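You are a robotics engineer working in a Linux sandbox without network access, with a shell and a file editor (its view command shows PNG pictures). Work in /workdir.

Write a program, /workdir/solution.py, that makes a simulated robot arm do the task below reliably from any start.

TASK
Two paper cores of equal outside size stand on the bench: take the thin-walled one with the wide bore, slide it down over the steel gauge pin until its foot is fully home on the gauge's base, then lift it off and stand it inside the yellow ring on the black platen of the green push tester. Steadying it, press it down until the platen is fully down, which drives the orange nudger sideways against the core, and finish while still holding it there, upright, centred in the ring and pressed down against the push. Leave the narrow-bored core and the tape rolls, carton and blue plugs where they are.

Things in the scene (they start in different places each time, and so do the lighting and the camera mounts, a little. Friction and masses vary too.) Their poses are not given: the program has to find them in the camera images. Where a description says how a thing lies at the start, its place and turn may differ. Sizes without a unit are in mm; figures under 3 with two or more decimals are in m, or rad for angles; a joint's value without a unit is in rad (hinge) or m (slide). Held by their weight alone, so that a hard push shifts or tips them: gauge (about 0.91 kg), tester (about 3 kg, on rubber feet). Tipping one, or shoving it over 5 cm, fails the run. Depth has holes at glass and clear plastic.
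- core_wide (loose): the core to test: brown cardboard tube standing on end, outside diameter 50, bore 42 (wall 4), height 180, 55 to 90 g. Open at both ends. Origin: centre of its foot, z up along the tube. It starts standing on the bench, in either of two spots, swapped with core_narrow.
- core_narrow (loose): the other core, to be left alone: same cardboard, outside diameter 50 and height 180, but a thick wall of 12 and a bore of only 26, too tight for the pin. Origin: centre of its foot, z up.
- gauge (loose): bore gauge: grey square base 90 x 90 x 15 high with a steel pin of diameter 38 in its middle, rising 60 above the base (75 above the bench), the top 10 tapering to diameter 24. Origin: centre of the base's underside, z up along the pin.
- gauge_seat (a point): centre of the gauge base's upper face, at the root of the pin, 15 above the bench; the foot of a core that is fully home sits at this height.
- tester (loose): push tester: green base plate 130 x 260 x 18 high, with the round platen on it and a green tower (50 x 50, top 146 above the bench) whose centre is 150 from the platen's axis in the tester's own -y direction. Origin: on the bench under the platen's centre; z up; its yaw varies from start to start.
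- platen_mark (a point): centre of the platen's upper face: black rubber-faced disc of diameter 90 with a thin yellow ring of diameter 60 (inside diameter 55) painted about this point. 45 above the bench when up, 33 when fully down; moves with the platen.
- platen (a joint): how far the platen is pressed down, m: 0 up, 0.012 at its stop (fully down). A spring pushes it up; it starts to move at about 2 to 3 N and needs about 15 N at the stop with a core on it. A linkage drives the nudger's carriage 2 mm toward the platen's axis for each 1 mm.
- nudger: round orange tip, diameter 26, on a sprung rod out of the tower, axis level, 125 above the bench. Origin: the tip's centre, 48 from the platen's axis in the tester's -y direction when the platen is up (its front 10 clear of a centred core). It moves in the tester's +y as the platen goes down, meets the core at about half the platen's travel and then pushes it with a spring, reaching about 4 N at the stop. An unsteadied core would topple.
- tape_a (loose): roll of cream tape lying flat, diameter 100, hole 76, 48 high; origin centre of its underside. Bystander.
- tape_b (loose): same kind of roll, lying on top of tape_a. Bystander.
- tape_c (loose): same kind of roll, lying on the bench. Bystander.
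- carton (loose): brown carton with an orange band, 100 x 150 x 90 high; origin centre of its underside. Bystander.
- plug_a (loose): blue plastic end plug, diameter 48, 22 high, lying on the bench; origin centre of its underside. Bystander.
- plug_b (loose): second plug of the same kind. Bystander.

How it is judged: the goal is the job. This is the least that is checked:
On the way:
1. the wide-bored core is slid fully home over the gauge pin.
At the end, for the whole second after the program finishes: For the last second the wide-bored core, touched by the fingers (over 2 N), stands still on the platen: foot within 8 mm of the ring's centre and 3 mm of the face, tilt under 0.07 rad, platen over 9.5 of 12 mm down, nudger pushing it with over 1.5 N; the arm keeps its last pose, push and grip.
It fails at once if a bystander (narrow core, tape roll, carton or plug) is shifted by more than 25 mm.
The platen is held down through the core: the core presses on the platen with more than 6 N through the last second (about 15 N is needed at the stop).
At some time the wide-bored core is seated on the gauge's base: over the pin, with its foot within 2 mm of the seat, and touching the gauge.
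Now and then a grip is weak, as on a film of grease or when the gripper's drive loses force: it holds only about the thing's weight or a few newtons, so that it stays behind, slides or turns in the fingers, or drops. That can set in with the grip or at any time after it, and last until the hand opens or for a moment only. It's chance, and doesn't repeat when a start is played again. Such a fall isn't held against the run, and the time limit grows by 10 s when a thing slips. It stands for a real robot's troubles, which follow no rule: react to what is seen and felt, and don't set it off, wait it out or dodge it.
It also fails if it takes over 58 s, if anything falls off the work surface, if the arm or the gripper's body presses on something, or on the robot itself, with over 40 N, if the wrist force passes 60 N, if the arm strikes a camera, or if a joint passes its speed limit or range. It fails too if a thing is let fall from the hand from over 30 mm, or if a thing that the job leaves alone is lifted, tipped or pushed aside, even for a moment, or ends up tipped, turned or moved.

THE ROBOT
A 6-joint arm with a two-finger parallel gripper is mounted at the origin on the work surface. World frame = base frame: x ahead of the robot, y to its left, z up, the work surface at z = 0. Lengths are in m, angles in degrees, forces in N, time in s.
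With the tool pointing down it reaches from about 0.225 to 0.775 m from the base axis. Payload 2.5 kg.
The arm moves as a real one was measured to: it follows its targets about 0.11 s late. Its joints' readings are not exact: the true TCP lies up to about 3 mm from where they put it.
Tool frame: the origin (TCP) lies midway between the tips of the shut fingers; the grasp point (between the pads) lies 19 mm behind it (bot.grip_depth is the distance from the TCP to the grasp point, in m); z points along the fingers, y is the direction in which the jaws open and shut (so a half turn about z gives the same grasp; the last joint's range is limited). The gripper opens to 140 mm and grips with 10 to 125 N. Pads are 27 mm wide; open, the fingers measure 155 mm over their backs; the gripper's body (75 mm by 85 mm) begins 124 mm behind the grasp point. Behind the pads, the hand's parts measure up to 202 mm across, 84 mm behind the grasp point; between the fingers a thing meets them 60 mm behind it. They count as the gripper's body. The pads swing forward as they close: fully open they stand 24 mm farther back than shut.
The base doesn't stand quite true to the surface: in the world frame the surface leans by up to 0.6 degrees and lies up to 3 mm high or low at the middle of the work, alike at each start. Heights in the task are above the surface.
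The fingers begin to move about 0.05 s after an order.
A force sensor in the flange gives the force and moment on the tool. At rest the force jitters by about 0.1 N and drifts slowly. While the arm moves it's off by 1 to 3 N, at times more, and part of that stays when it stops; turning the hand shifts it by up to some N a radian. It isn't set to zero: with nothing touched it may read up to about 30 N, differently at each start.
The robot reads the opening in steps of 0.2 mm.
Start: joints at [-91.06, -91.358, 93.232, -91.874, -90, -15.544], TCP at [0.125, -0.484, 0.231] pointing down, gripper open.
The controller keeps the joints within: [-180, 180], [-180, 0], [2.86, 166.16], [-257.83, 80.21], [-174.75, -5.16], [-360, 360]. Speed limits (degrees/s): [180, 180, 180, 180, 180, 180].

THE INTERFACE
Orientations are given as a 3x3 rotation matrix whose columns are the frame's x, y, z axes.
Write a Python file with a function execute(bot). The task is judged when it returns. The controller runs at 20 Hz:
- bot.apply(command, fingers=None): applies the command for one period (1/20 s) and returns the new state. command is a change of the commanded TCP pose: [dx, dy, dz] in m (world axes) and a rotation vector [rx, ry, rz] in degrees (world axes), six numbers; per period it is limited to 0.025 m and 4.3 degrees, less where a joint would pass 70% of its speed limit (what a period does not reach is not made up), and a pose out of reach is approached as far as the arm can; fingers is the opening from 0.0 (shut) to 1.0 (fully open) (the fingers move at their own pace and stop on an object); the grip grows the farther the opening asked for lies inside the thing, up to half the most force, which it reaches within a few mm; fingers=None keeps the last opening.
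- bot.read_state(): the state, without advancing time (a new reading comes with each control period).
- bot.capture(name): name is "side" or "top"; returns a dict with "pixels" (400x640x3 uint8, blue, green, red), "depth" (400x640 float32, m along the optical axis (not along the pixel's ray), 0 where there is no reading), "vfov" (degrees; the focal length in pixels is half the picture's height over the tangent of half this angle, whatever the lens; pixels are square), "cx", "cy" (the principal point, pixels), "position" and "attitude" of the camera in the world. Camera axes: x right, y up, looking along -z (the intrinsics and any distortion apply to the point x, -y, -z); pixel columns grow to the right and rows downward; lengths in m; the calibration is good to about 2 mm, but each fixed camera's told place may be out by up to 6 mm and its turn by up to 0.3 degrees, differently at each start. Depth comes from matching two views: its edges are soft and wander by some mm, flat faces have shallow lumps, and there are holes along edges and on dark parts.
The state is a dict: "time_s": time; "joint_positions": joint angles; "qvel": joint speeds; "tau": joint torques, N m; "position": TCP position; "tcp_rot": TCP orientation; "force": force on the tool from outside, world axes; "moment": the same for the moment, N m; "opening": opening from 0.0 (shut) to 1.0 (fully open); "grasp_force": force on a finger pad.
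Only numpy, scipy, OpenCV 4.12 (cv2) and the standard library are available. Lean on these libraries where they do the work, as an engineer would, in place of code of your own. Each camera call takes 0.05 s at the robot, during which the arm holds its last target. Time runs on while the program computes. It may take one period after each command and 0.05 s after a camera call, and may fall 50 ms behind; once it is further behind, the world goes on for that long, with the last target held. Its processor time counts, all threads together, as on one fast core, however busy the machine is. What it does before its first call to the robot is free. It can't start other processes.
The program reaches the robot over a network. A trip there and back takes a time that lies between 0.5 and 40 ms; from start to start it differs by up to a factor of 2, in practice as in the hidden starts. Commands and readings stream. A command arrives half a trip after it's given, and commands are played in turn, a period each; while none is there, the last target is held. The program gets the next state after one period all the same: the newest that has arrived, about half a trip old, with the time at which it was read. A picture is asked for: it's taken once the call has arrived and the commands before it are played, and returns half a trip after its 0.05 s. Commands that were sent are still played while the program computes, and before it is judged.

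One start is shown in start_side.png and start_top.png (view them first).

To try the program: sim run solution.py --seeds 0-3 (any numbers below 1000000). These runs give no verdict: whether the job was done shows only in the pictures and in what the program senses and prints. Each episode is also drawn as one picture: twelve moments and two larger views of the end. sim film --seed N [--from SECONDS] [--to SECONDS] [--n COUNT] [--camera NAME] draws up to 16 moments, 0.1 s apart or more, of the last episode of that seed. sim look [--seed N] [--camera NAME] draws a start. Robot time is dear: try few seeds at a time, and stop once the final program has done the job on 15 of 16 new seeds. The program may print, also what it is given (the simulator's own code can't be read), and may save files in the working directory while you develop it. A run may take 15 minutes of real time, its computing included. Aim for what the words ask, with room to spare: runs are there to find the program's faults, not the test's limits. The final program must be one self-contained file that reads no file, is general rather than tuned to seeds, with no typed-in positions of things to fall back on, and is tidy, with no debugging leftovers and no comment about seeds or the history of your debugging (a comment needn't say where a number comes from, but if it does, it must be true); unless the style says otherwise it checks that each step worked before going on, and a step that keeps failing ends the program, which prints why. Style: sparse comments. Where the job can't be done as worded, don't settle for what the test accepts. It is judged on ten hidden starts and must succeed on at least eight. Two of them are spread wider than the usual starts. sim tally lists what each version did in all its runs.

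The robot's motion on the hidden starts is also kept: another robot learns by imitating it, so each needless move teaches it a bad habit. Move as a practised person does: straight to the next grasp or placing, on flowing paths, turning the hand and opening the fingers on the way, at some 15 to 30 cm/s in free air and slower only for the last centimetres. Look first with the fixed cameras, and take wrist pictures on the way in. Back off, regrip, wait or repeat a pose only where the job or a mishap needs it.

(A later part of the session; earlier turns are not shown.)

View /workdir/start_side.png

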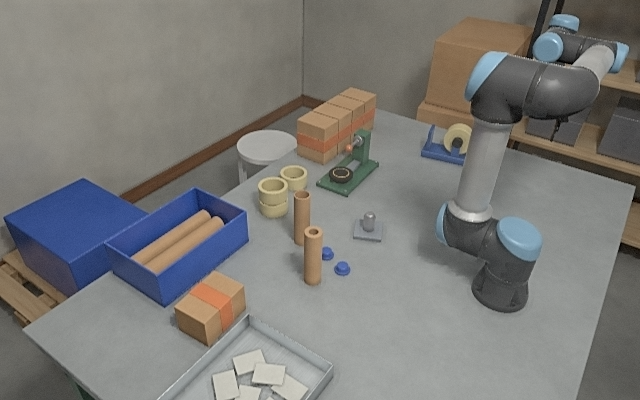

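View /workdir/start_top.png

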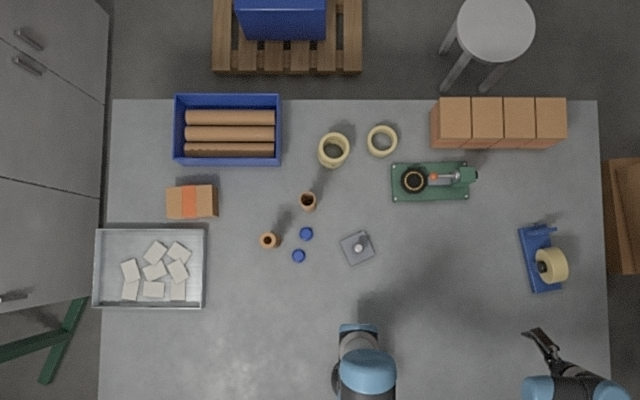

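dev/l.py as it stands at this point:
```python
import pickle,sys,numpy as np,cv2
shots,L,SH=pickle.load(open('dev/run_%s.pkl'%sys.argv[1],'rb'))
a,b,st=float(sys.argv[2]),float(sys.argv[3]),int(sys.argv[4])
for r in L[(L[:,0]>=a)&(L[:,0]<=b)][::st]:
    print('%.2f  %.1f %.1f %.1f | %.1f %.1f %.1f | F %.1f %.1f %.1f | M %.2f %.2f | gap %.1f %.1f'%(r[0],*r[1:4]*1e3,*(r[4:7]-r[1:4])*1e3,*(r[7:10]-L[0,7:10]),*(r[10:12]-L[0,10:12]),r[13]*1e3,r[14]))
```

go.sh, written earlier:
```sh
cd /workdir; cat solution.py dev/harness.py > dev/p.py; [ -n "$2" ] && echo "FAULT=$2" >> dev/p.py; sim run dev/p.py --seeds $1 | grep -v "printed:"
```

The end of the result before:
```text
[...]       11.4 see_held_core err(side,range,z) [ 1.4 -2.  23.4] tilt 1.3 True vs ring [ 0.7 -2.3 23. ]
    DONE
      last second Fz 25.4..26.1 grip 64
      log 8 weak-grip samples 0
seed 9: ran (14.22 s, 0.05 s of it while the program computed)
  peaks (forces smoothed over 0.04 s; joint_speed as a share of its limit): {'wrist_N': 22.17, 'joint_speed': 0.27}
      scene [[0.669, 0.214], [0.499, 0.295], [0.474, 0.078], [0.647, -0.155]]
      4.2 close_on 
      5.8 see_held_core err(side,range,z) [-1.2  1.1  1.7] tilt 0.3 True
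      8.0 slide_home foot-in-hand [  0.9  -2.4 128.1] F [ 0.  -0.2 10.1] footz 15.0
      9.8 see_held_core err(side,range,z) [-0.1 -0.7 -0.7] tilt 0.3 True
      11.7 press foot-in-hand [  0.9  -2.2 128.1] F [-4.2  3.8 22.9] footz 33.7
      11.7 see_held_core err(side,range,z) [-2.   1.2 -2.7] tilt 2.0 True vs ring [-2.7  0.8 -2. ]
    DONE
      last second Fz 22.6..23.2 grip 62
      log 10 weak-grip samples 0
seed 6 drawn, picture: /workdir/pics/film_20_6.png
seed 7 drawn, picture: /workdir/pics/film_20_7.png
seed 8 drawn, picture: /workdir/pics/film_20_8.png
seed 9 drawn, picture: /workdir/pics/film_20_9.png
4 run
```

```bash
cd /workdir; python3 dev/l.py 11 4.0 14 2 | cut -c1-110; python3 dev/l.py 8 5.5 12 2 | cut -c1-110
```

View /workdir/pics/film_20_6.png

```text
4.00  393.6 348.1 128.0 | -0.2 -0.1 3.9 | F -9.0 -4.3 -0.5 | M -0.18 0.21 | gap 85.0 0.0
4.10  393.6 348.1 128.0 | -0.1 -0.1 0.6 | F -8.4 -4.5 -0.2 | M -0.19 0.19 | gap 79.0 0.0
4.20  393.6 348.1 128.0 | -0.0 -0.0 0.1 | F -8.0 -4.4 0.2 | M -0.20 0.19 | gap 54.3 0.0
4.30  393.6 348.1 128.0 | 0.1 0.1 0.3 | F -8.9 -4.9 4.5 | M -0.31 0.44 | gap 47.5 61.4
4.40  393.6 348.1 132.4 | 0.0 0.0 -3.9 | F -8.3 -4.1 -1.1 | M -0.18 0.18 | gap 47.5 61.9
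4.50  393.6 348.1 145.4 | -0.2 -0.1 -13.4 | F -8.2 -5.1 -2.3 | M -0.19 0.19 | gap 48.3 20.8
4.60  393.6 348.1 167.1 | -0.3 -0.1 -23.9 | F -9.3 -5.2 -1.8 | M -0.20 0.21 | gap 48.5 11.8
4.70  393.9 347.4 194.4 | -0.4 0.6 -31.5 | F -9.1 -4.6 -1.6 | M -0.17 0.21 | gap 48.5 11.7
4.80  397.7 339.6 218.0 | -3.4 7.6 -29.5 | F -8.6 -3.2 -0.8 | M -0.01 0.27 | gap 48.5 11.7
4.90  405.8 322.8 232.5 | -8.2 17.9 -20.2 | F -9.4 -2.4 -0.4 | M 0.03 0.30 | gap 48.5 11.7
5.00  417.3 299.0 237.9 | -12.5 26.8 -9.3 | F -9.1 -2.8 0.5 | M -0.01 0.31 | gap 48.5 11.7
5.10  429.3 274.3 238.0 | -13.8 29.7 -1.9 | F -8.0 -4.6 -0.2 | M -0.13 0.22 | gap 48.5 11.7
5.20  441.2 249.5 238.0 | -14.2 30.2 -0.3 | F -9.4 -4.3 -0.4 | M -0.19 0.23 | gap 48.5 11.7
5.30  453.2 224.7 238.0 | -14.3 30.2 -0.1 | F -9.1 -3.7 -1.4 | M -0.17 0.21 | gap 48.5 11.7
5.40  465.2 200.0 238.0 | -14.3 30.2 -0.0 | F -8.1 -4.5 -0.9 | M -0.17 0.20 | gap 48.5 11.7
5.50  477.1 175.2 238.0 | -14.3 30.3 -0.0 | F -8.5 -4.2 0.2 | M -0.19 0.22 | gap 48.5 11.7
5.60  489.1 150.5 238.0 | -14.3 30.3 -0.0 | F -8.7 -3.9 -0.4 | M -0.17 0.19 | gap 48.5 11.7
5.70  501.0 125.7 238.0 | -14.3 30.3 -0.1 | F -9.4 -3.3 -0.6 | M -0.17 0.20 | gap 48.5 11.7
5.80  513.0 100.9 238.0 | -14.3 30.3 -0.0 | F -9.5 -4.4 -0.6 | M -0.18 0.21 | gap 48.5 11.7
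5.90  525.0 76.2 238.0 | -14.3 30.3 -0.0 | F -8.8 -3.6 -1.4 | M -0.16 0.20 | gap 48.5 11.7
6.00  536.9 51.4 238.0 | -14.4 30.3 -0.0 | F -9.3 -3.7 -1.5 | M -0.14 0.22 | gap 48.5 11.7
6.10  548.9 26.7 238.0 | -14.4 30.3 -0.0 | F -9.9 -4.6 -0.0 | M -0.20 0.23 | gap 48.5 11.7
6.20  560.9 1.9 238.0 | -14.4 30.3 0.0 | F -9.1 -3.7 0.2 | M -0.20 0.20 | gap 48.5 11.7
6.30  572.8 -22.8 238.0 | -14.4 30.3 0.0 | F -8.7 -3.9 -0.9 | M -0.16 0.19 | gap 48.5 11.7
6.40  584.8 -47.6 238.0 | -14.4 30.3 0.0 | F -10.2 -4.4 -1.2 | M -0.18 0.24 | gap 48.5 11.7
6.50  596.7 -72.2 236.4 | -14.3 30.1 1.6 | F -9.0 -4.0 -1.1 | M -0.17 0.21 | gap 48.5 11.7
6.60  605.8 -91.0 231.0 | -11.6 24.7 5.6 | F -8.0 -5.4 -0.6 | M -0.27 0.13 | gap 48.5 11.7
6.70  609.8 -99.3 222.3 | -6.2 13.2 9.4 | F -7.4 -5.5 -0.7 | M -0.40 0.07 | gap 48.5 11.7
6.80  610.1 -100.0 218.0 | -1.7 3.3 6.1 | F -7.9 -5.0 -1.0 | M -0.35 0.11 | gap 48.5 11.7
6.97  610.1 -100.1 216.9 | -0.2 0.3 1.2 | F -8.5 -4.2 -0.5 | M -0.18 0.19 | gap 48.5 11.7
7.07  609.8 -101.0 209.7 | 0.2 0.8 6.9 | F -9.0 -4.0 0.3 | M -0.17 0.21 | gap 48.5 11.7
7.17  609.6 -101.6 203.7 | 0.4 0.8 7.5 | F -8.7 -4.9 -0.2 | M -0.21 0.20 | gap 48.5 11.7
7.27  609.6 -101.6 201.2 | -0.0 0.3 3.9 | F -8.6 -3.8 -0.6 | M -0.21 0.21 | gap 48.5 11.7
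7.37  609.6 -101.6 199.2 | -0.1 0.0 2.6 | F -8.8 -4.6 -0.2 | M -0.21 0.21 | gap 48.5 11.7
7.47  609.6 -101.6 197.2 | -0.0 0.0 2.4 | F -8.4 -4.8 -0.3 | M -0.21 0.21 | gap 48.5 11.7
7.57  609.6 -101.6 195.2 | -0.0 0.0 2.3 | F -8.6 -5.1 -0.6 | M -0.21 0.19 | gap 48.5 11.7
7.67  609.6 -101.6 193.2 | -0.0 0.0 2.3 | F -8.1 -4.3 -0.3 | M -0.20 0.21 | gap 48.5 11.7
7.77  609.6 -101.6 191.2 | -0.0 0.0 2.3 | F -8.1 -4.2 -0.1 | M -0.18 0.20 | gap 48.5 11.7
7.87  609.6 -101.6 189.2 | -0.0 0.0 2.3 | F -8.7 -4.0 0.1 | M -0.18 0.20 | gap 48.5 11.7
7.97  609.6 -101.6 187.2 | -0.0 0.0 2.3 | F -8.6 -4.2 -0.1 | M -0.19 0.22 | gap 48.5 11.7
8.07  609.6 -101.6 185.2 | -0.0 0.0 2.3 | F -9.2 -4.6 -0.8 | M -0.20 0.21 | gap 48.5 11.7
8.17  609.6 -101.6 183.2 | -0.0 0.0 2.3 | F -9.0 -4.6 -0.5 | M -0.20 0.21 | gap 48.5 11.7
8.27  609.6 -101.6 181.2 | -0.0 0.0 2.3 | F -8.5 -4.4 -0.8 | M -0.17 0.20 | gap 48.5 11.7
8.37  609.6 -101.6 179.2 | -0.0 0.0 2.3 | F -8.9 -4.3 -0.5 | M -0.19 0.20 | gap 48.5 11.7
8.47  609.6 -101.6 177.2 | -0.0 0.0 2.3 | F -9.1 -4.2 -0.9 | M -0.19 0.21 | gap 48.5 11.7
8.57  609.6 -101.6 175.2 | -0.0 0.0 2.3 | F -8.6 -3.6 -0.0 | M -0.19 0.20 | gap 48.5 11.7
8.67  609.6 -101.6 173.2 | -0.0 0.0 2.3 | F -8.9 -3.9 -0.7 | M -0.17 0.21 | gap 48.5 11.7
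8.77  609.6 -101.6 171.3 | -0.0 0.0 2.3 | F -8.7 -4.0 -0.3 | M -0.19 0.20 | gap 48.5 11.7
8.87  609.6 -101.6 169.3 | -0.0 0.0 2.3 | F -8.9 -4.8 -0.1 | M -0.21 0.21 | gap 48.5 11.7
8.97  609.6 -101.6 167.3 | -0.0 0.0 2.3 | F -8.2 -3.9 -0.4 | M -0.19 0.19 | gap 48.5 11.7
9.07  609.6 -101.6 165.3 | -0.0 0.0 2.3 | F -8.2 -3.8 -0.8 | M -0.18 0.19 | gap 48.5 11.7
9.17  609.6 -101.6 163.3 | -0.0 0.0 2.3 | F -8.9 -4.6 -0.5 | M -0.19 0.22 | gap 48.5 11.7
9.27  609.6 -101.6 161.3 | -0.0 0.0 2.3 | F -8.3 -5.6 -0.8 | M -0.22 0.19 | gap 48.5 11.7
9.37  609.6 -101.6 159.3 | -0.0 0.0 2.3 | F -8.2 -5.2 -0.8 | M -0.20 0.19 | gap 48.5 11.7
9.47  609.6 -101.6 157.3 | -0.0 0.0 2.3 | F -8.5 -5.3 -0.8 | M -0.20 0.19 | gap 48.5 11.7
9.57  609.6 -101.6 155.3 | -0.0 0.0 2.3 | F -7.8 -4.4 -0.3 | M -0.21 0.18 | gap 48.5 11.7
9.67  609.6 -101.6 153.3 | -0.0 0.0 2.3 | F -7.9 -4.7 -0.4 | M -0.20 0.19 | gap 48.5 11.7
9.77  609.6 -101.6 151.3 | -0.0 0.0 2.3 | F -8.7 -4.6 -0.8 | M -0.19 0.20 | gap 48.5 11.7
9.87  609.6 -101.6 149.3 | -0.0 0.0 2.3 | F -9.0 -3.9 -0.9 | M -0.17 0.20 | gap 48.5 11.7
9.97  609.6 -101.6 147.3 | -0.0 0.0 2.3 | F -8.8 -3.6 -0.8 | M -0.16 0.20 | gap 48.5 11.7
10.07  609.6 -101.6 145.3 | -0.0 0.0 2.3 | F -8.9 -3.3 -0.1 | M -0.16 0.20 | gap 48.5 11.7
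10.17  609.6 -101.6 143.8 | -0.0 0.0 1.9 | F -9.0 -4.1 0.0 | M -0.20 0.21 | gap 48.5 11.7
10.27  609.6 -101.6 142.9 | -0.1 0.0 1.2 | F -8.4 -4.3 -0.8 | M -0.20 0.20 | gap 48.5 11.7
10.37  609.6 -101.6 142.0 | -0.1 0.0 1.0 | F -9.3 -4.5 -0.7 | M -0.21 0.21 | gap 48.5 11.7
10.47  609.6 -101.6 141.1 | -0.0 0.0 1.0 | F -9.0 -4.3 -0.4 | M -0.19 0.21 | gap 48.5 11.7
10.57  609.6 -101.6 140.2 | 0.1 0.0 1.1 | F -8.6 -4.4 1.8 | M -0.10 0.20 | gap 48.5 11.9
10.67  609.6 -101.6 139.3 | 0.3 -0.0 1.7 | F -11.2 -3.2 11.4 | M 0.43 1.08 | gap 47.3 61.2
10.77  609.6 -101.6 143.7 | 0.3 0.0 -2.7 | F -11.7 -3.4 9.5 | M 0.32 1.10 | gap 47.3 61.1
10.87  609.6 -101.6 156.8 | -0.2 0.1 -13.3 | F -8.1 -4.9 -2.2 | M -0.48 -0.09 | gap 47.3 61.9
10.97  609.6 -101.6 178.5 | -0.2 0.0 -24.1 | F -8.2 -5.3 -2.7 | M -0.39 -0.07 | gap 47.3 61.9
11.07  609.6 -101.6 203.6 | -0.1 0.0 -29.4 | F -8.8 -4.3 -1.7 | M -0.22 0.15 | gap 47.3 61.9
11.17  609.8 -104.1 220.3 | 0.1 2.3 -22.5 | F -7.3 -4.5 0.5 | M -0.18 0.20 | gap 47.3 62.0
11.27  610.7 -118.4 230.9 | -0.6 14.0 -14.6 | F -8.7 -3.4 -0.2 | M 0.05 0.21 | gap 47.3 62.0
11.37  612.3 -143.9 235.6 | -1.4 27.5 -7.3 | F -9.0 -2.7 -1.2 | M 0.08 0.23 | gap 47.3 62.0
11.47  614.0 -171.4 236.0 | -1.7 32.6 -1.7 | F -9.5 -3.4 1.1 | M -0.08 0.21 | gap 47.3 62.0
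11.57  615.8 -198.9 236.0 | -1.8 33.5 -0.2 | F -8.6 -4.7 -0.7 | M -0.15 0.20 | gap 47.3 62.0
11.67  617.5 -226.4 236.0 | -1.9 33.6 -0.0 | F -7.5 -4.8 0.0 | M -0.20 0.20 | gap 47.3 62.0
11.77  619.3 -253.5 235.8 | -1.9 33.2 0.2 | F -7.3 -4.0 -0.4 | M -0.17 0.19 | gap 47.3 62.0
11.87  620.5 -273.2 228.9 | -1.4 26.0 6.5 | F -8.1 -5.3 -0.3 | M -0.31 0.20 | gap 47.3 62.0
11.97  621.2 -283.4 213.2 | -0.7 15.0 16.4 | F -9.5 -5.4 1.1 | M -0.36 0.21 | gap 47.3 62.0
12.07  621.3 -285.5 200.3 | -0.3 5.0 16.0 | F -9.5 -6.2 -0.3 | M -0.40 0.20 | gap 47.3 62.0
12.17  621.3 -285.6 196.0 | -0.3 1.0 7.3 | F -8.4 -4.7 -1.6 | M -0.27 0.21 | gap 47.3 62.0
12.34  621.3 -285.6 194.6 | -0.1 0.1 1.5 | F -8.5 -5.1 0.0 | M -0.23 0.21 | gap 47.3 62.0
12.44  621.3 -285.7 187.9 | 0.0 0.1 6.6 | F -8.4 -4.6 0.9 | M -0.21 0.21 | gap 47.3 62.0
12.54  621.3 -285.8 178.9 | 0.1 0.0 10.3 | F -8.1 -5.2 0.6 | M -0.22 0.19 | gap 47.3 62.0
12.64  621.3 -285.8 173.0 | 0.0 0.0 7.9 | F -8.4 -5.4 -1.2 | M -0.19 0.21 | gap 47.3 62.0
12.74  621.3 -285.8 170.5 | -0.1 0.1 3.8 | F -8.8 -4.6 -1.4 | M -0.18 0.20 | gap 47.3 62.0
12.84  621.3 -285.8 168.0 | -0.1 0.0 3.0 | F -9.8 -3.5 3.8 | M -0.02 0.37 | gap 47.3 62.6
12.94  621.3 -285.8 165.5 | 0.0 0.0 3.3 | F -9.1 -3.2 3.2 | M 0.18 0.52 | gap 47.3 62.3
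13.04  621.3 -285.8 163.0 | 0.0 0.0 3.4 | F -9.7 -3.9 3.0 | M 0.26 0.61 | gap 47.3 62.4
13.14  621.3 -285.8 160.9 | 0.2 0.1 3.2 | F -10.0 -1.6 9.2 | M 0.80 0.97 | gap 47.3 62.8
13.24  621.3 -285.8 159.7 | 0.2 0.1 2.7 | F -10.0 -1.7 11.4 | M 0.97 1.12 | gap 47.3 63.0
13.34  621.3 -285.8 159.1 | 0.2 0.1 2.1 | F -10.0 -1.6 12.5 | M 1.12 1.24 | gap 47.3 63.1
13.44  621.3 -285.8 158.6 | 0.3 0.2 1.9 | F -11.0 -0.9 13.3 | M 1.24 1.34 | gap 47.3 63.2
13.54  621.3 -285.8 158.1 | 0.3 0.2 1.9 | F -11.1 -1.1 14.2 | M 1.29 1.40 | gap 47.3 63.2
13.64  621.3 -285.8 157.6 | 0.3 0.2 2.0 | F -10.8 -1.2 14.7 | M 1.34 1.45 | gap 47.3 63.3
13.74  621.3 -285.8 157.1 | 0.3 0.2 2.1 | F -10.9 -1.0 15.2 | M 1.41 1.48 | gap 47.3 63.3
13.84  621.3 -285.8 156.6 | 0.3 0.2 2.1 | F -11.8 -0.3 18.6 | M 1.63 1.76 | gap 47.3 63.6
13.94  621.3 -285.8 156.6 | 0.4 0.2 2.1 | F -12.9 0.2 21.4 | M 1.92 2.07 | gap 47.3 63.9
5.51  535.2 27.4 234.6 | -12.8 31.7 3.1 | F 11.5 3.7 -1.4 | M -0.11 0.17 | gap 47.5 62.4
5.61  541.2 12.8 227.0 | -8.9 22.2 8.3 | F 12.0 2.1 -0.7 | M -0.24 0.10 | gap 47.5 62.4
5.71  542.6 9.4 219.5 | -3.4 8.5 9.4 | F 12.0 1.9 -1.4 | M -0.35 0.07 | gap 47.5 62.4
5.81  542.6 9.3 218.0 | -0.8 1.6 3.6 | F 12.7 3.0 -1.3 | M -0.23 0.11 | gap 47.5 62.4
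5.99  542.3 9.4 214.6 | 0.3 -0.1 3.3 | F 11.3 3.2 -0.6 | M -0.11 0.17 | gap 47.5 62.4
6.09  541.4 9.6 207.0 | 1.0 -0.3 8.3 | F 11.5 2.8 0.0 | M -0.11 0.15 | gap 47.5 62.4
6.19  541.2 9.6 203.8 | 0.5 -0.1 5.4 | F 11.3 3.7 -1.6 | M -0.10 0.17 | gap 47.5 62.4
6.29  541.2 9.6 201.3 | -0.0 -0.0 3.5 | F 11.5 4.0 -1.0 | M -0.10 0.18 | gap 47.5 62.4
6.39  541.2 9.6 198.8 | 0.0 -0.0 3.3 | F 11.9 4.3 -0.8 | M -0.10 0.17 | gap 47.5 62.4
6.49  541.2 9.6 196.3 | -0.0 0.0 3.2 | F 12.3 3.2 -0.9 | M -0.10 0.17 | gap 47.5 62.4
6.59  541.2 9.6 193.8 | -0.0 0.0 3.2 | F 11.9 3.0 -1.4 | M -0.10 0.17 | gap 47.5 62.4
6.69  541.2 9.6 191.2 | -0.0 0.0 3.3 | F 11.7 4.0 -1.5 | M -0.10 0.17 | gap 47.5 62.4
6.79  541.2 9.6 187.2 | -0.0 0.0 4.7 | F 12.0 3.4 -1.1 | M -0.11 0.16 | gap 47.5 62.4
6.89  541.2 9.6 180.8 | 0.0 -0.0 7.4 | F 12.6 3.5 -0.4 | M -0.11 0.17 | gap 47.5 62.4
6.99  541.2 9.6 173.8 | 0.0 -0.0 8.7 | F 12.2 3.8 -0.6 | M -0.10 0.17 | gap 47.5 62.4
7.09  541.2 9.6 166.9 | 0.0 -0.0 9.0 | F 11.6 4.0 -0.8 | M -0.09 0.18 | gap 47.5 62.4
7.19  541.2 9.6 159.9 | -0.0 0.0 9.0 | F 11.6 3.5 -1.4 | M -0.12 0.17 | gap 47.5 62.4
7.29  541.2 9.6 152.9 | -0.0 -0.0 9.0 | F 11.6 3.9 -2.0 | M -0.11 0.16 | gap 47.5 62.4
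7.39  541.2 9.6 148.4 | -0.0 0.0 6.7 | F 11.5 2.8 -1.1 | M -0.10 0.18 | gap 47.5 62.4
7.49  541.2 9.6 146.0 | -0.1 0.0 3.8 | F 11.6 4.0 0.1 | M -0.10 0.19 | gap 47.5 62.4
7.59  541.2 9.6 144.8 | -0.1 0.0 2.0 | F 12.1 3.8 -0.5 | M -0.10 0.18 | gap 47.5 62.4
7.69  541.2 9.6 143.9 | -0.1 0.0 1.2 | F 11.5 3.6 -0.7 | M -0.11 0.17 | gap 47.5 62.4
7.79  541.2 9.6 143.0 | -0.1 0.0 1.1 | F 11.6 4.1 -0.7 | M -0.11 0.18 | gap 47.5 62.4
7.89  541.2 9.6 142.1 | -0.0 0.0 1.1 | F 11.4 4.0 3.9 | M 0.08 0.35 | gap 47.5 62.8
7.99  541.2 9.6 146.5 | 0.2 0.1 -3.4 | F 10.5 4.7 5.8 | M 0.21 0.84 | gap 47.5 63.1
8.09  541.2 9.6 159.9 | -0.3 0.1 -14.2 | F 11.3 3.4 -1.9 | M -0.11 0.18 | gap 47.5 62.5
8.19  541.2 9.6 182.1 | -0.3 0.1 -25.8 | F 11.1 2.7 -2.6 | M -0.10 0.16 | gap 47.5 62.5
8.29  541.2 9.6 206.6 | -0.1 0.0 -30.9 | F 11.5 3.1 -1.8 | M -0.10 0.17 | gap 47.5 62.5
8.39  540.8 8.9 222.4 | 0.7 0.7 -23.3 | F 11.9 3.2 -0.5 | M -0.11 0.16 | gap 47.5 62.5
8.49  535.1 -1.2 232.2 | 5.9 9.9 -14.9 | F 12.5 5.3 -0.9 | M 0.03 0.10 | gap 47.5 62.5
8.59  523.6 -21.9 237.1 | 13.0 22.9 -8.4 | F 12.4 5.0 -0.6 | M 0.11 0.05 | gap 47.5 62.5
8.69  510.1 -46.2 238.2 | 16.9 29.8 -2.9 | F 12.9 4.4 -0.5 | M 0.01 0.09 | gap 47.5 62.5
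8.79  496.5 -70.5 238.2 | 17.7 31.1 -0.5 | F 12.0 4.1 -0.7 | M -0.08 0.15 | gap 47.5 62.5
8.89  483.0 -94.8 238.2 | 17.8 31.3 -0.1 | F 12.9 4.6 -1.6 | M -0.11 0.16 | gap 47.5 62.5
8.99  469.4 -119.1 238.2 | 17.8 31.4 0.0 | F 12.7 3.3 -0.9 | M -0.10 0.17 | gap 47.5 62.5
9.09  455.9 -143.4 238.2 | 17.8 31.4 0.0 | F 12.0 3.9 -0.1 | M -0.11 0.16 | gap 47.5 62.5
9.19  442.7 -167.0 235.5 | 17.4 30.6 2.7 | F 11.2 4.1 -2.0 | M -0.11 0.17 | gap 47.5 62.5
9.29  434.3 -182.2 224.1 | 13.0 22.4 11.9 | F 12.0 3.0 0.1 | M -0.23 0.23 | gap 47.5 62.5
9.39  431.0 -188.0 208.1 | 6.5 10.8 18.8 | F 12.1 2.6 -0.3 | M -0.29 0.26 | gap 47.5 62.5
9.49  430.6 -188.7 199.7 | 1.8 2.9 13.1 | F 10.2 3.9 -1.5 | M -0.25 0.25 | gap 47.5 62.5
9.59  430.6 -188.7 198.2 | 0.1 0.6 4.3 | F 12.1 4.1 -2.0 | M -0.14 0.19 | gap 47.5 62.5
9.77  430.6 -188.5 194.4 | -0.0 -0.2 3.7 | F 12.3 3.4 -0.2 | M -0.11 0.18 | gap 47.5 62.5
9.87  430.5 -188.0 185.6 | 0.1 -0.5 9.5 | F 11.4 3.9 -0.1 | M -0.11 0.16 | gap 47.5 62.5
9.97  430.5 -187.9 177.2 | 0.1 -0.3 10.7 | F 11.6 3.4 -0.8 | M -0.10 0.17 | gap 47.5 62.5
10.07  430.5 -187.9 173.9 | -0.1 0.0 6.0 | F 11.2 4.1 -0.9 | M -0.10 0.19 | gap 47.5 62.5
10.17  430.5 -187.9 171.4 | -0.1 0.1 3.6 | F 11.5 4.0 -1.1 | M -0.11 0.17 | gap 47.5 62.5
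10.27  430.5 -187.9 168.9 | 0.0 0.0 3.4 | F 11.4 4.7 2.8 | M 0.22 0.42 | gap 47.5 62.7
10.37  430.5 -187.9 166.4 | 0.0 0.0 3.4 | F 11.3 4.4 3.3 | M 0.29 0.50 | gap 47.5 62.8
10.47  430.5 -187.9 164.0 | 0.1 0.0 3.4 | F 10.9 6.2 8.1 | M 0.77 0.65 | gap 47.5 63.2
10.57  430.5 -187.9 162.9 | 0.2 0.1 2.5 | F 9.6 7.2 10.9 | M 1.07 0.95 | gap 47.5 63.3
10.67  430.5 -187.9 162.3 | 0.2 0.1 1.7 | F 9.8 8.0 13.0 | M 1.25 1.09 | gap 47.5 63.4
10.77  430.5 -187.9 161.8 | 0.3 0.1 1.4 | F 9.9 7.6 13.2 | M 1.36 1.17 | gap 47.5 63.5
10.87  430.5 -187.9 161.3 | 0.3 0.1 1.4 | F 9.6 7.5 13.9 | M 1.43 1.22 | gap 47.5 63.6
10.97  430.5 -187.9 160.8 | 0.3 0.1 1.5 | F 9.4 7.8 14.6 | M 1.52 1.28 | gap 47.5 63.6
11.07  430.5 -187.9 160.3 | 0.3 0.1 1.5 | F 9.4 8.3 15.0 | M 1.58 1.32 | gap 47.5 63.6
11.17  430.5 -187.9 159.8 | 0.3 0.1 1.5 | F 9.4 9.0 15.7 | M 1.65 1.36 | gap 47.5 63.7
11.27  430.5 -187.9 159.3 | 0.3 0.1 1.6 | F 8.9 9.9 18.1 | M 1.85 1.52 | gap 47.5 63.9
11.37  430.5 -187.9 159.3 | 0.4 0.1 1.4 | F 7.6 11.0 23.8 | M 2.47 2.08 | gap 47.5 63.9
11.55  430.5 -187.9 159.3 | 0.5 0.1 1.4 | F 7.0 11.1 24.5 | M 2.57 2.19 | gap 47.5 63.9
11.65  430.5 -187.9 159.3 | 0.5 0.1 1.4 | F 7.2 11.3 24.1 | M 2.58 2.19 | gap 47.5 63.9
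11.75  430.5 -187.9 159.3 | 0.5 0.1 1.4 | F 7.1 11.1 24.5 | M 2.56 2.20 | gap 47.5 63.9
11.85  430.5 -187.9 159.3 | 0.5 0.1 1.4 | F 7.1 11.3 24.4 | M 2.57 2.19 | gap 47.5 63.9
11.95  430.5 -187.9 159.3 | 0.5 0.1 1.4 | F 7.0 11.0 24.6 | M 2.57 2.20 | gap 47.5 63.9
```

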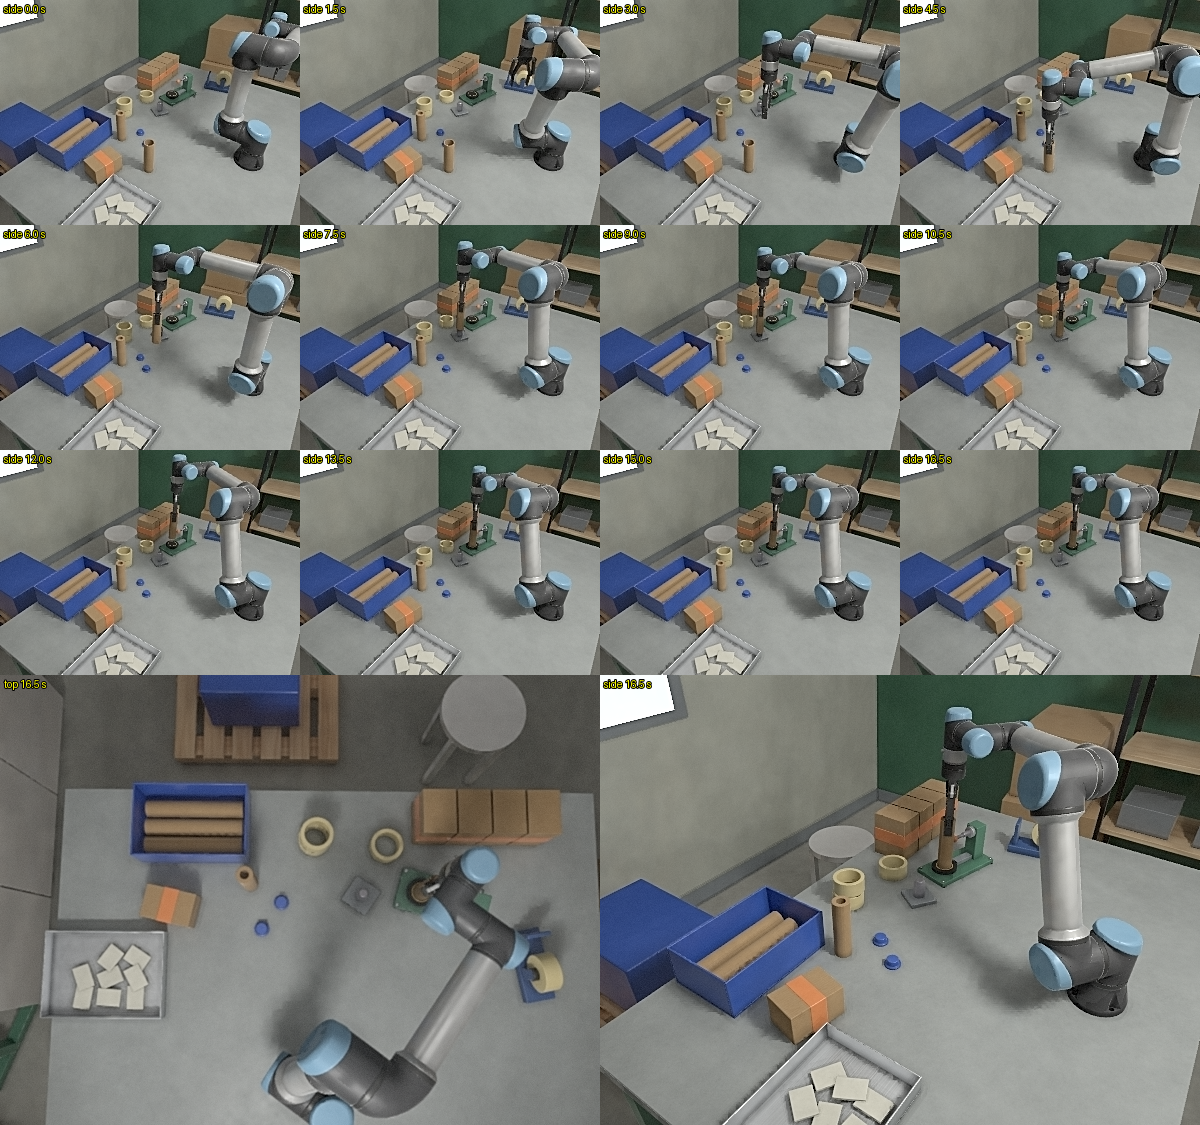

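```bash
cd /workdir; bash dev/go.sh 10 "(lambda j: True,.054,.45)"; bash dev/go.sh 11-13 "(lambda j: norm(j.arm.pos[:2]-j.scene.wide)>.09,.054,.25)"
```

```text
seed 10: stopped at 9.48 s: the force at the wrist passed 60 N (9.48 s, 0.06 s of it while the program computed)
  peaks (forces smoothed over 0.04 s; joint_speed as a share of its limit): {'wrist_N': 66.53, 'joint_speed': 0.3}
      scene [[0.504, 0.184], [0.612, 0.207], [0.684, 0.119], [0.63, -0.096]]
      3.8 close_on 
      FAULT at 3.8083
    4.4 s: the core slipped out of the fingers
      6.1 close_on 
      7.6 see_held_core err(side,range,z) [ 0.3  0.2 28.6] tilt 0.1 True
    the core has moved in the fingers
      8.3 see_held_core err(side,range,z) [-0.5  0.9 35.6] tilt 0.3 True
    the core has moved in the fingers
      9.1 see_held_core err(side,range,z) [-1.8  5.7 33.6] tilt 2.3 True
    the core has moved in the fingers
      log 12 weak-grip samples 3
seed 10 drawn, picture: /workdir/pics/film_21_10.png
1 run
seed 11: ran (1.44 s)
  peaks (forces smoothed over 0.04 s; joint_speed as a share of its limit): {'wrist_N': 0.03, 'joint_speed': 0.0}
    STOPPED two standing cores are not in view
      log 13 weak-grip samples 0
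seed 12: ran (30.52 s, 0.07 s of it while the program computed)
  peaks (forces smoothed over 0.04 s; joint_speed as a share of its limit): {'wrist_N': 25.35, 'joint_speed': 0.58}
      scene [[0.457, 0.25], [0.613, 0.213], [0.423, 0.045], [0.446, -0.21]]
      4.0 close_on 
      FAULT at 5.0083
    5.5 s: the core slipped out of the fingers
      8.4 search (array([0.61629275, 0.15277359, 0.02267053]), array([-0.91136619, -0.41143517,  0.01152274]), np.float64(0.16938609036815666))
      12.4 close_on 
      15.7 see_held_core err(side,range,z) [-5.1 -0.1  3.4] tilt 0.4 True
      15.7 take_lying 
      16.6 see_held_core err(side,range,z) [-0.6  0.6  5.8] tilt 0.5 True
      19.1 slide_home foot-in-hand [136.6  -0.9  43.6] F [1.7 0.7 7.1] footz 15.0
      24.5 close_on 
      26.3 see_held_core err(side,range,z) [0.6 1.9 0.9] tilt 0.3 True
      28.0 press foot-in-hand [ -0.4  -1.4 128. ] F [-3.6  5.2 25.6] footz 33.4
      28.0 see_held_core err(side,range,z) [ 0.1  1.7 -2. ] tilt 0.5 True vs ring [-0.5  1.1 -1.6]
    DONE
      last second Fz 25.6..26.1 grip 63
      log 14 weak-grip samples 4
seed 13: ran (31.92 s, 0.07 s of it while the program computed)
  peaks (forces smoothed over 0.04 s; joint_speed as a share of its limit): {'wrist_N': 23.76, 'joint_speed': 0.43}
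      scene [[0.509, 0.33], [0.634, 0.248], [0.655, 0.01], [0.599, -0.183]]
      4.3 close_on 
      FAULT at 5.275
    5.7 s: the core slipped out of the fingers
      8.8 search (array([0.59547351, 0.12054339, 0.021274  ]), array([0.98543464, 0.16871882, 0.02127263]), np.float64(0.17069082043997685))
      13.0 close_on 
      18.3 see_held_core err(side,range,z) [-3.8  4.5 -3.2] tilt 1.6 True
      18.3 take_lying 
      19.3 see_held_core err(side,range,z) [ 1.2  1.9 -1.8] tilt 1.6 True
      21.5 slide_home foot-in-hand [103.1   9.5  96.6] F [-1.   0.9  6.6] footz 15.0
      25.8 close_on 
      27.4 see_held_core err(side,range,z) [-2.6 -6.3 -0.8] tilt 0.1 True
      29.4 press foot-in-hand [  1.8   7.  128. ] F [-4.8  5.2 23.7] footz 33.1
      29.4 see_held_core err(side,range,z) [-0.5 -3.2 21.4] tilt 0.4 True vs ring [-1.4 -3.5 21.5]
    DONE
      last second Fz 23.3..23.9 grip 63
      log 15 weak-grip samples 4
seed 12 drawn, picture: /workdir/pics/film_24_12.png
seed 13 drawn, picture: /workdir/pics/film_24_13.png
3 run
```

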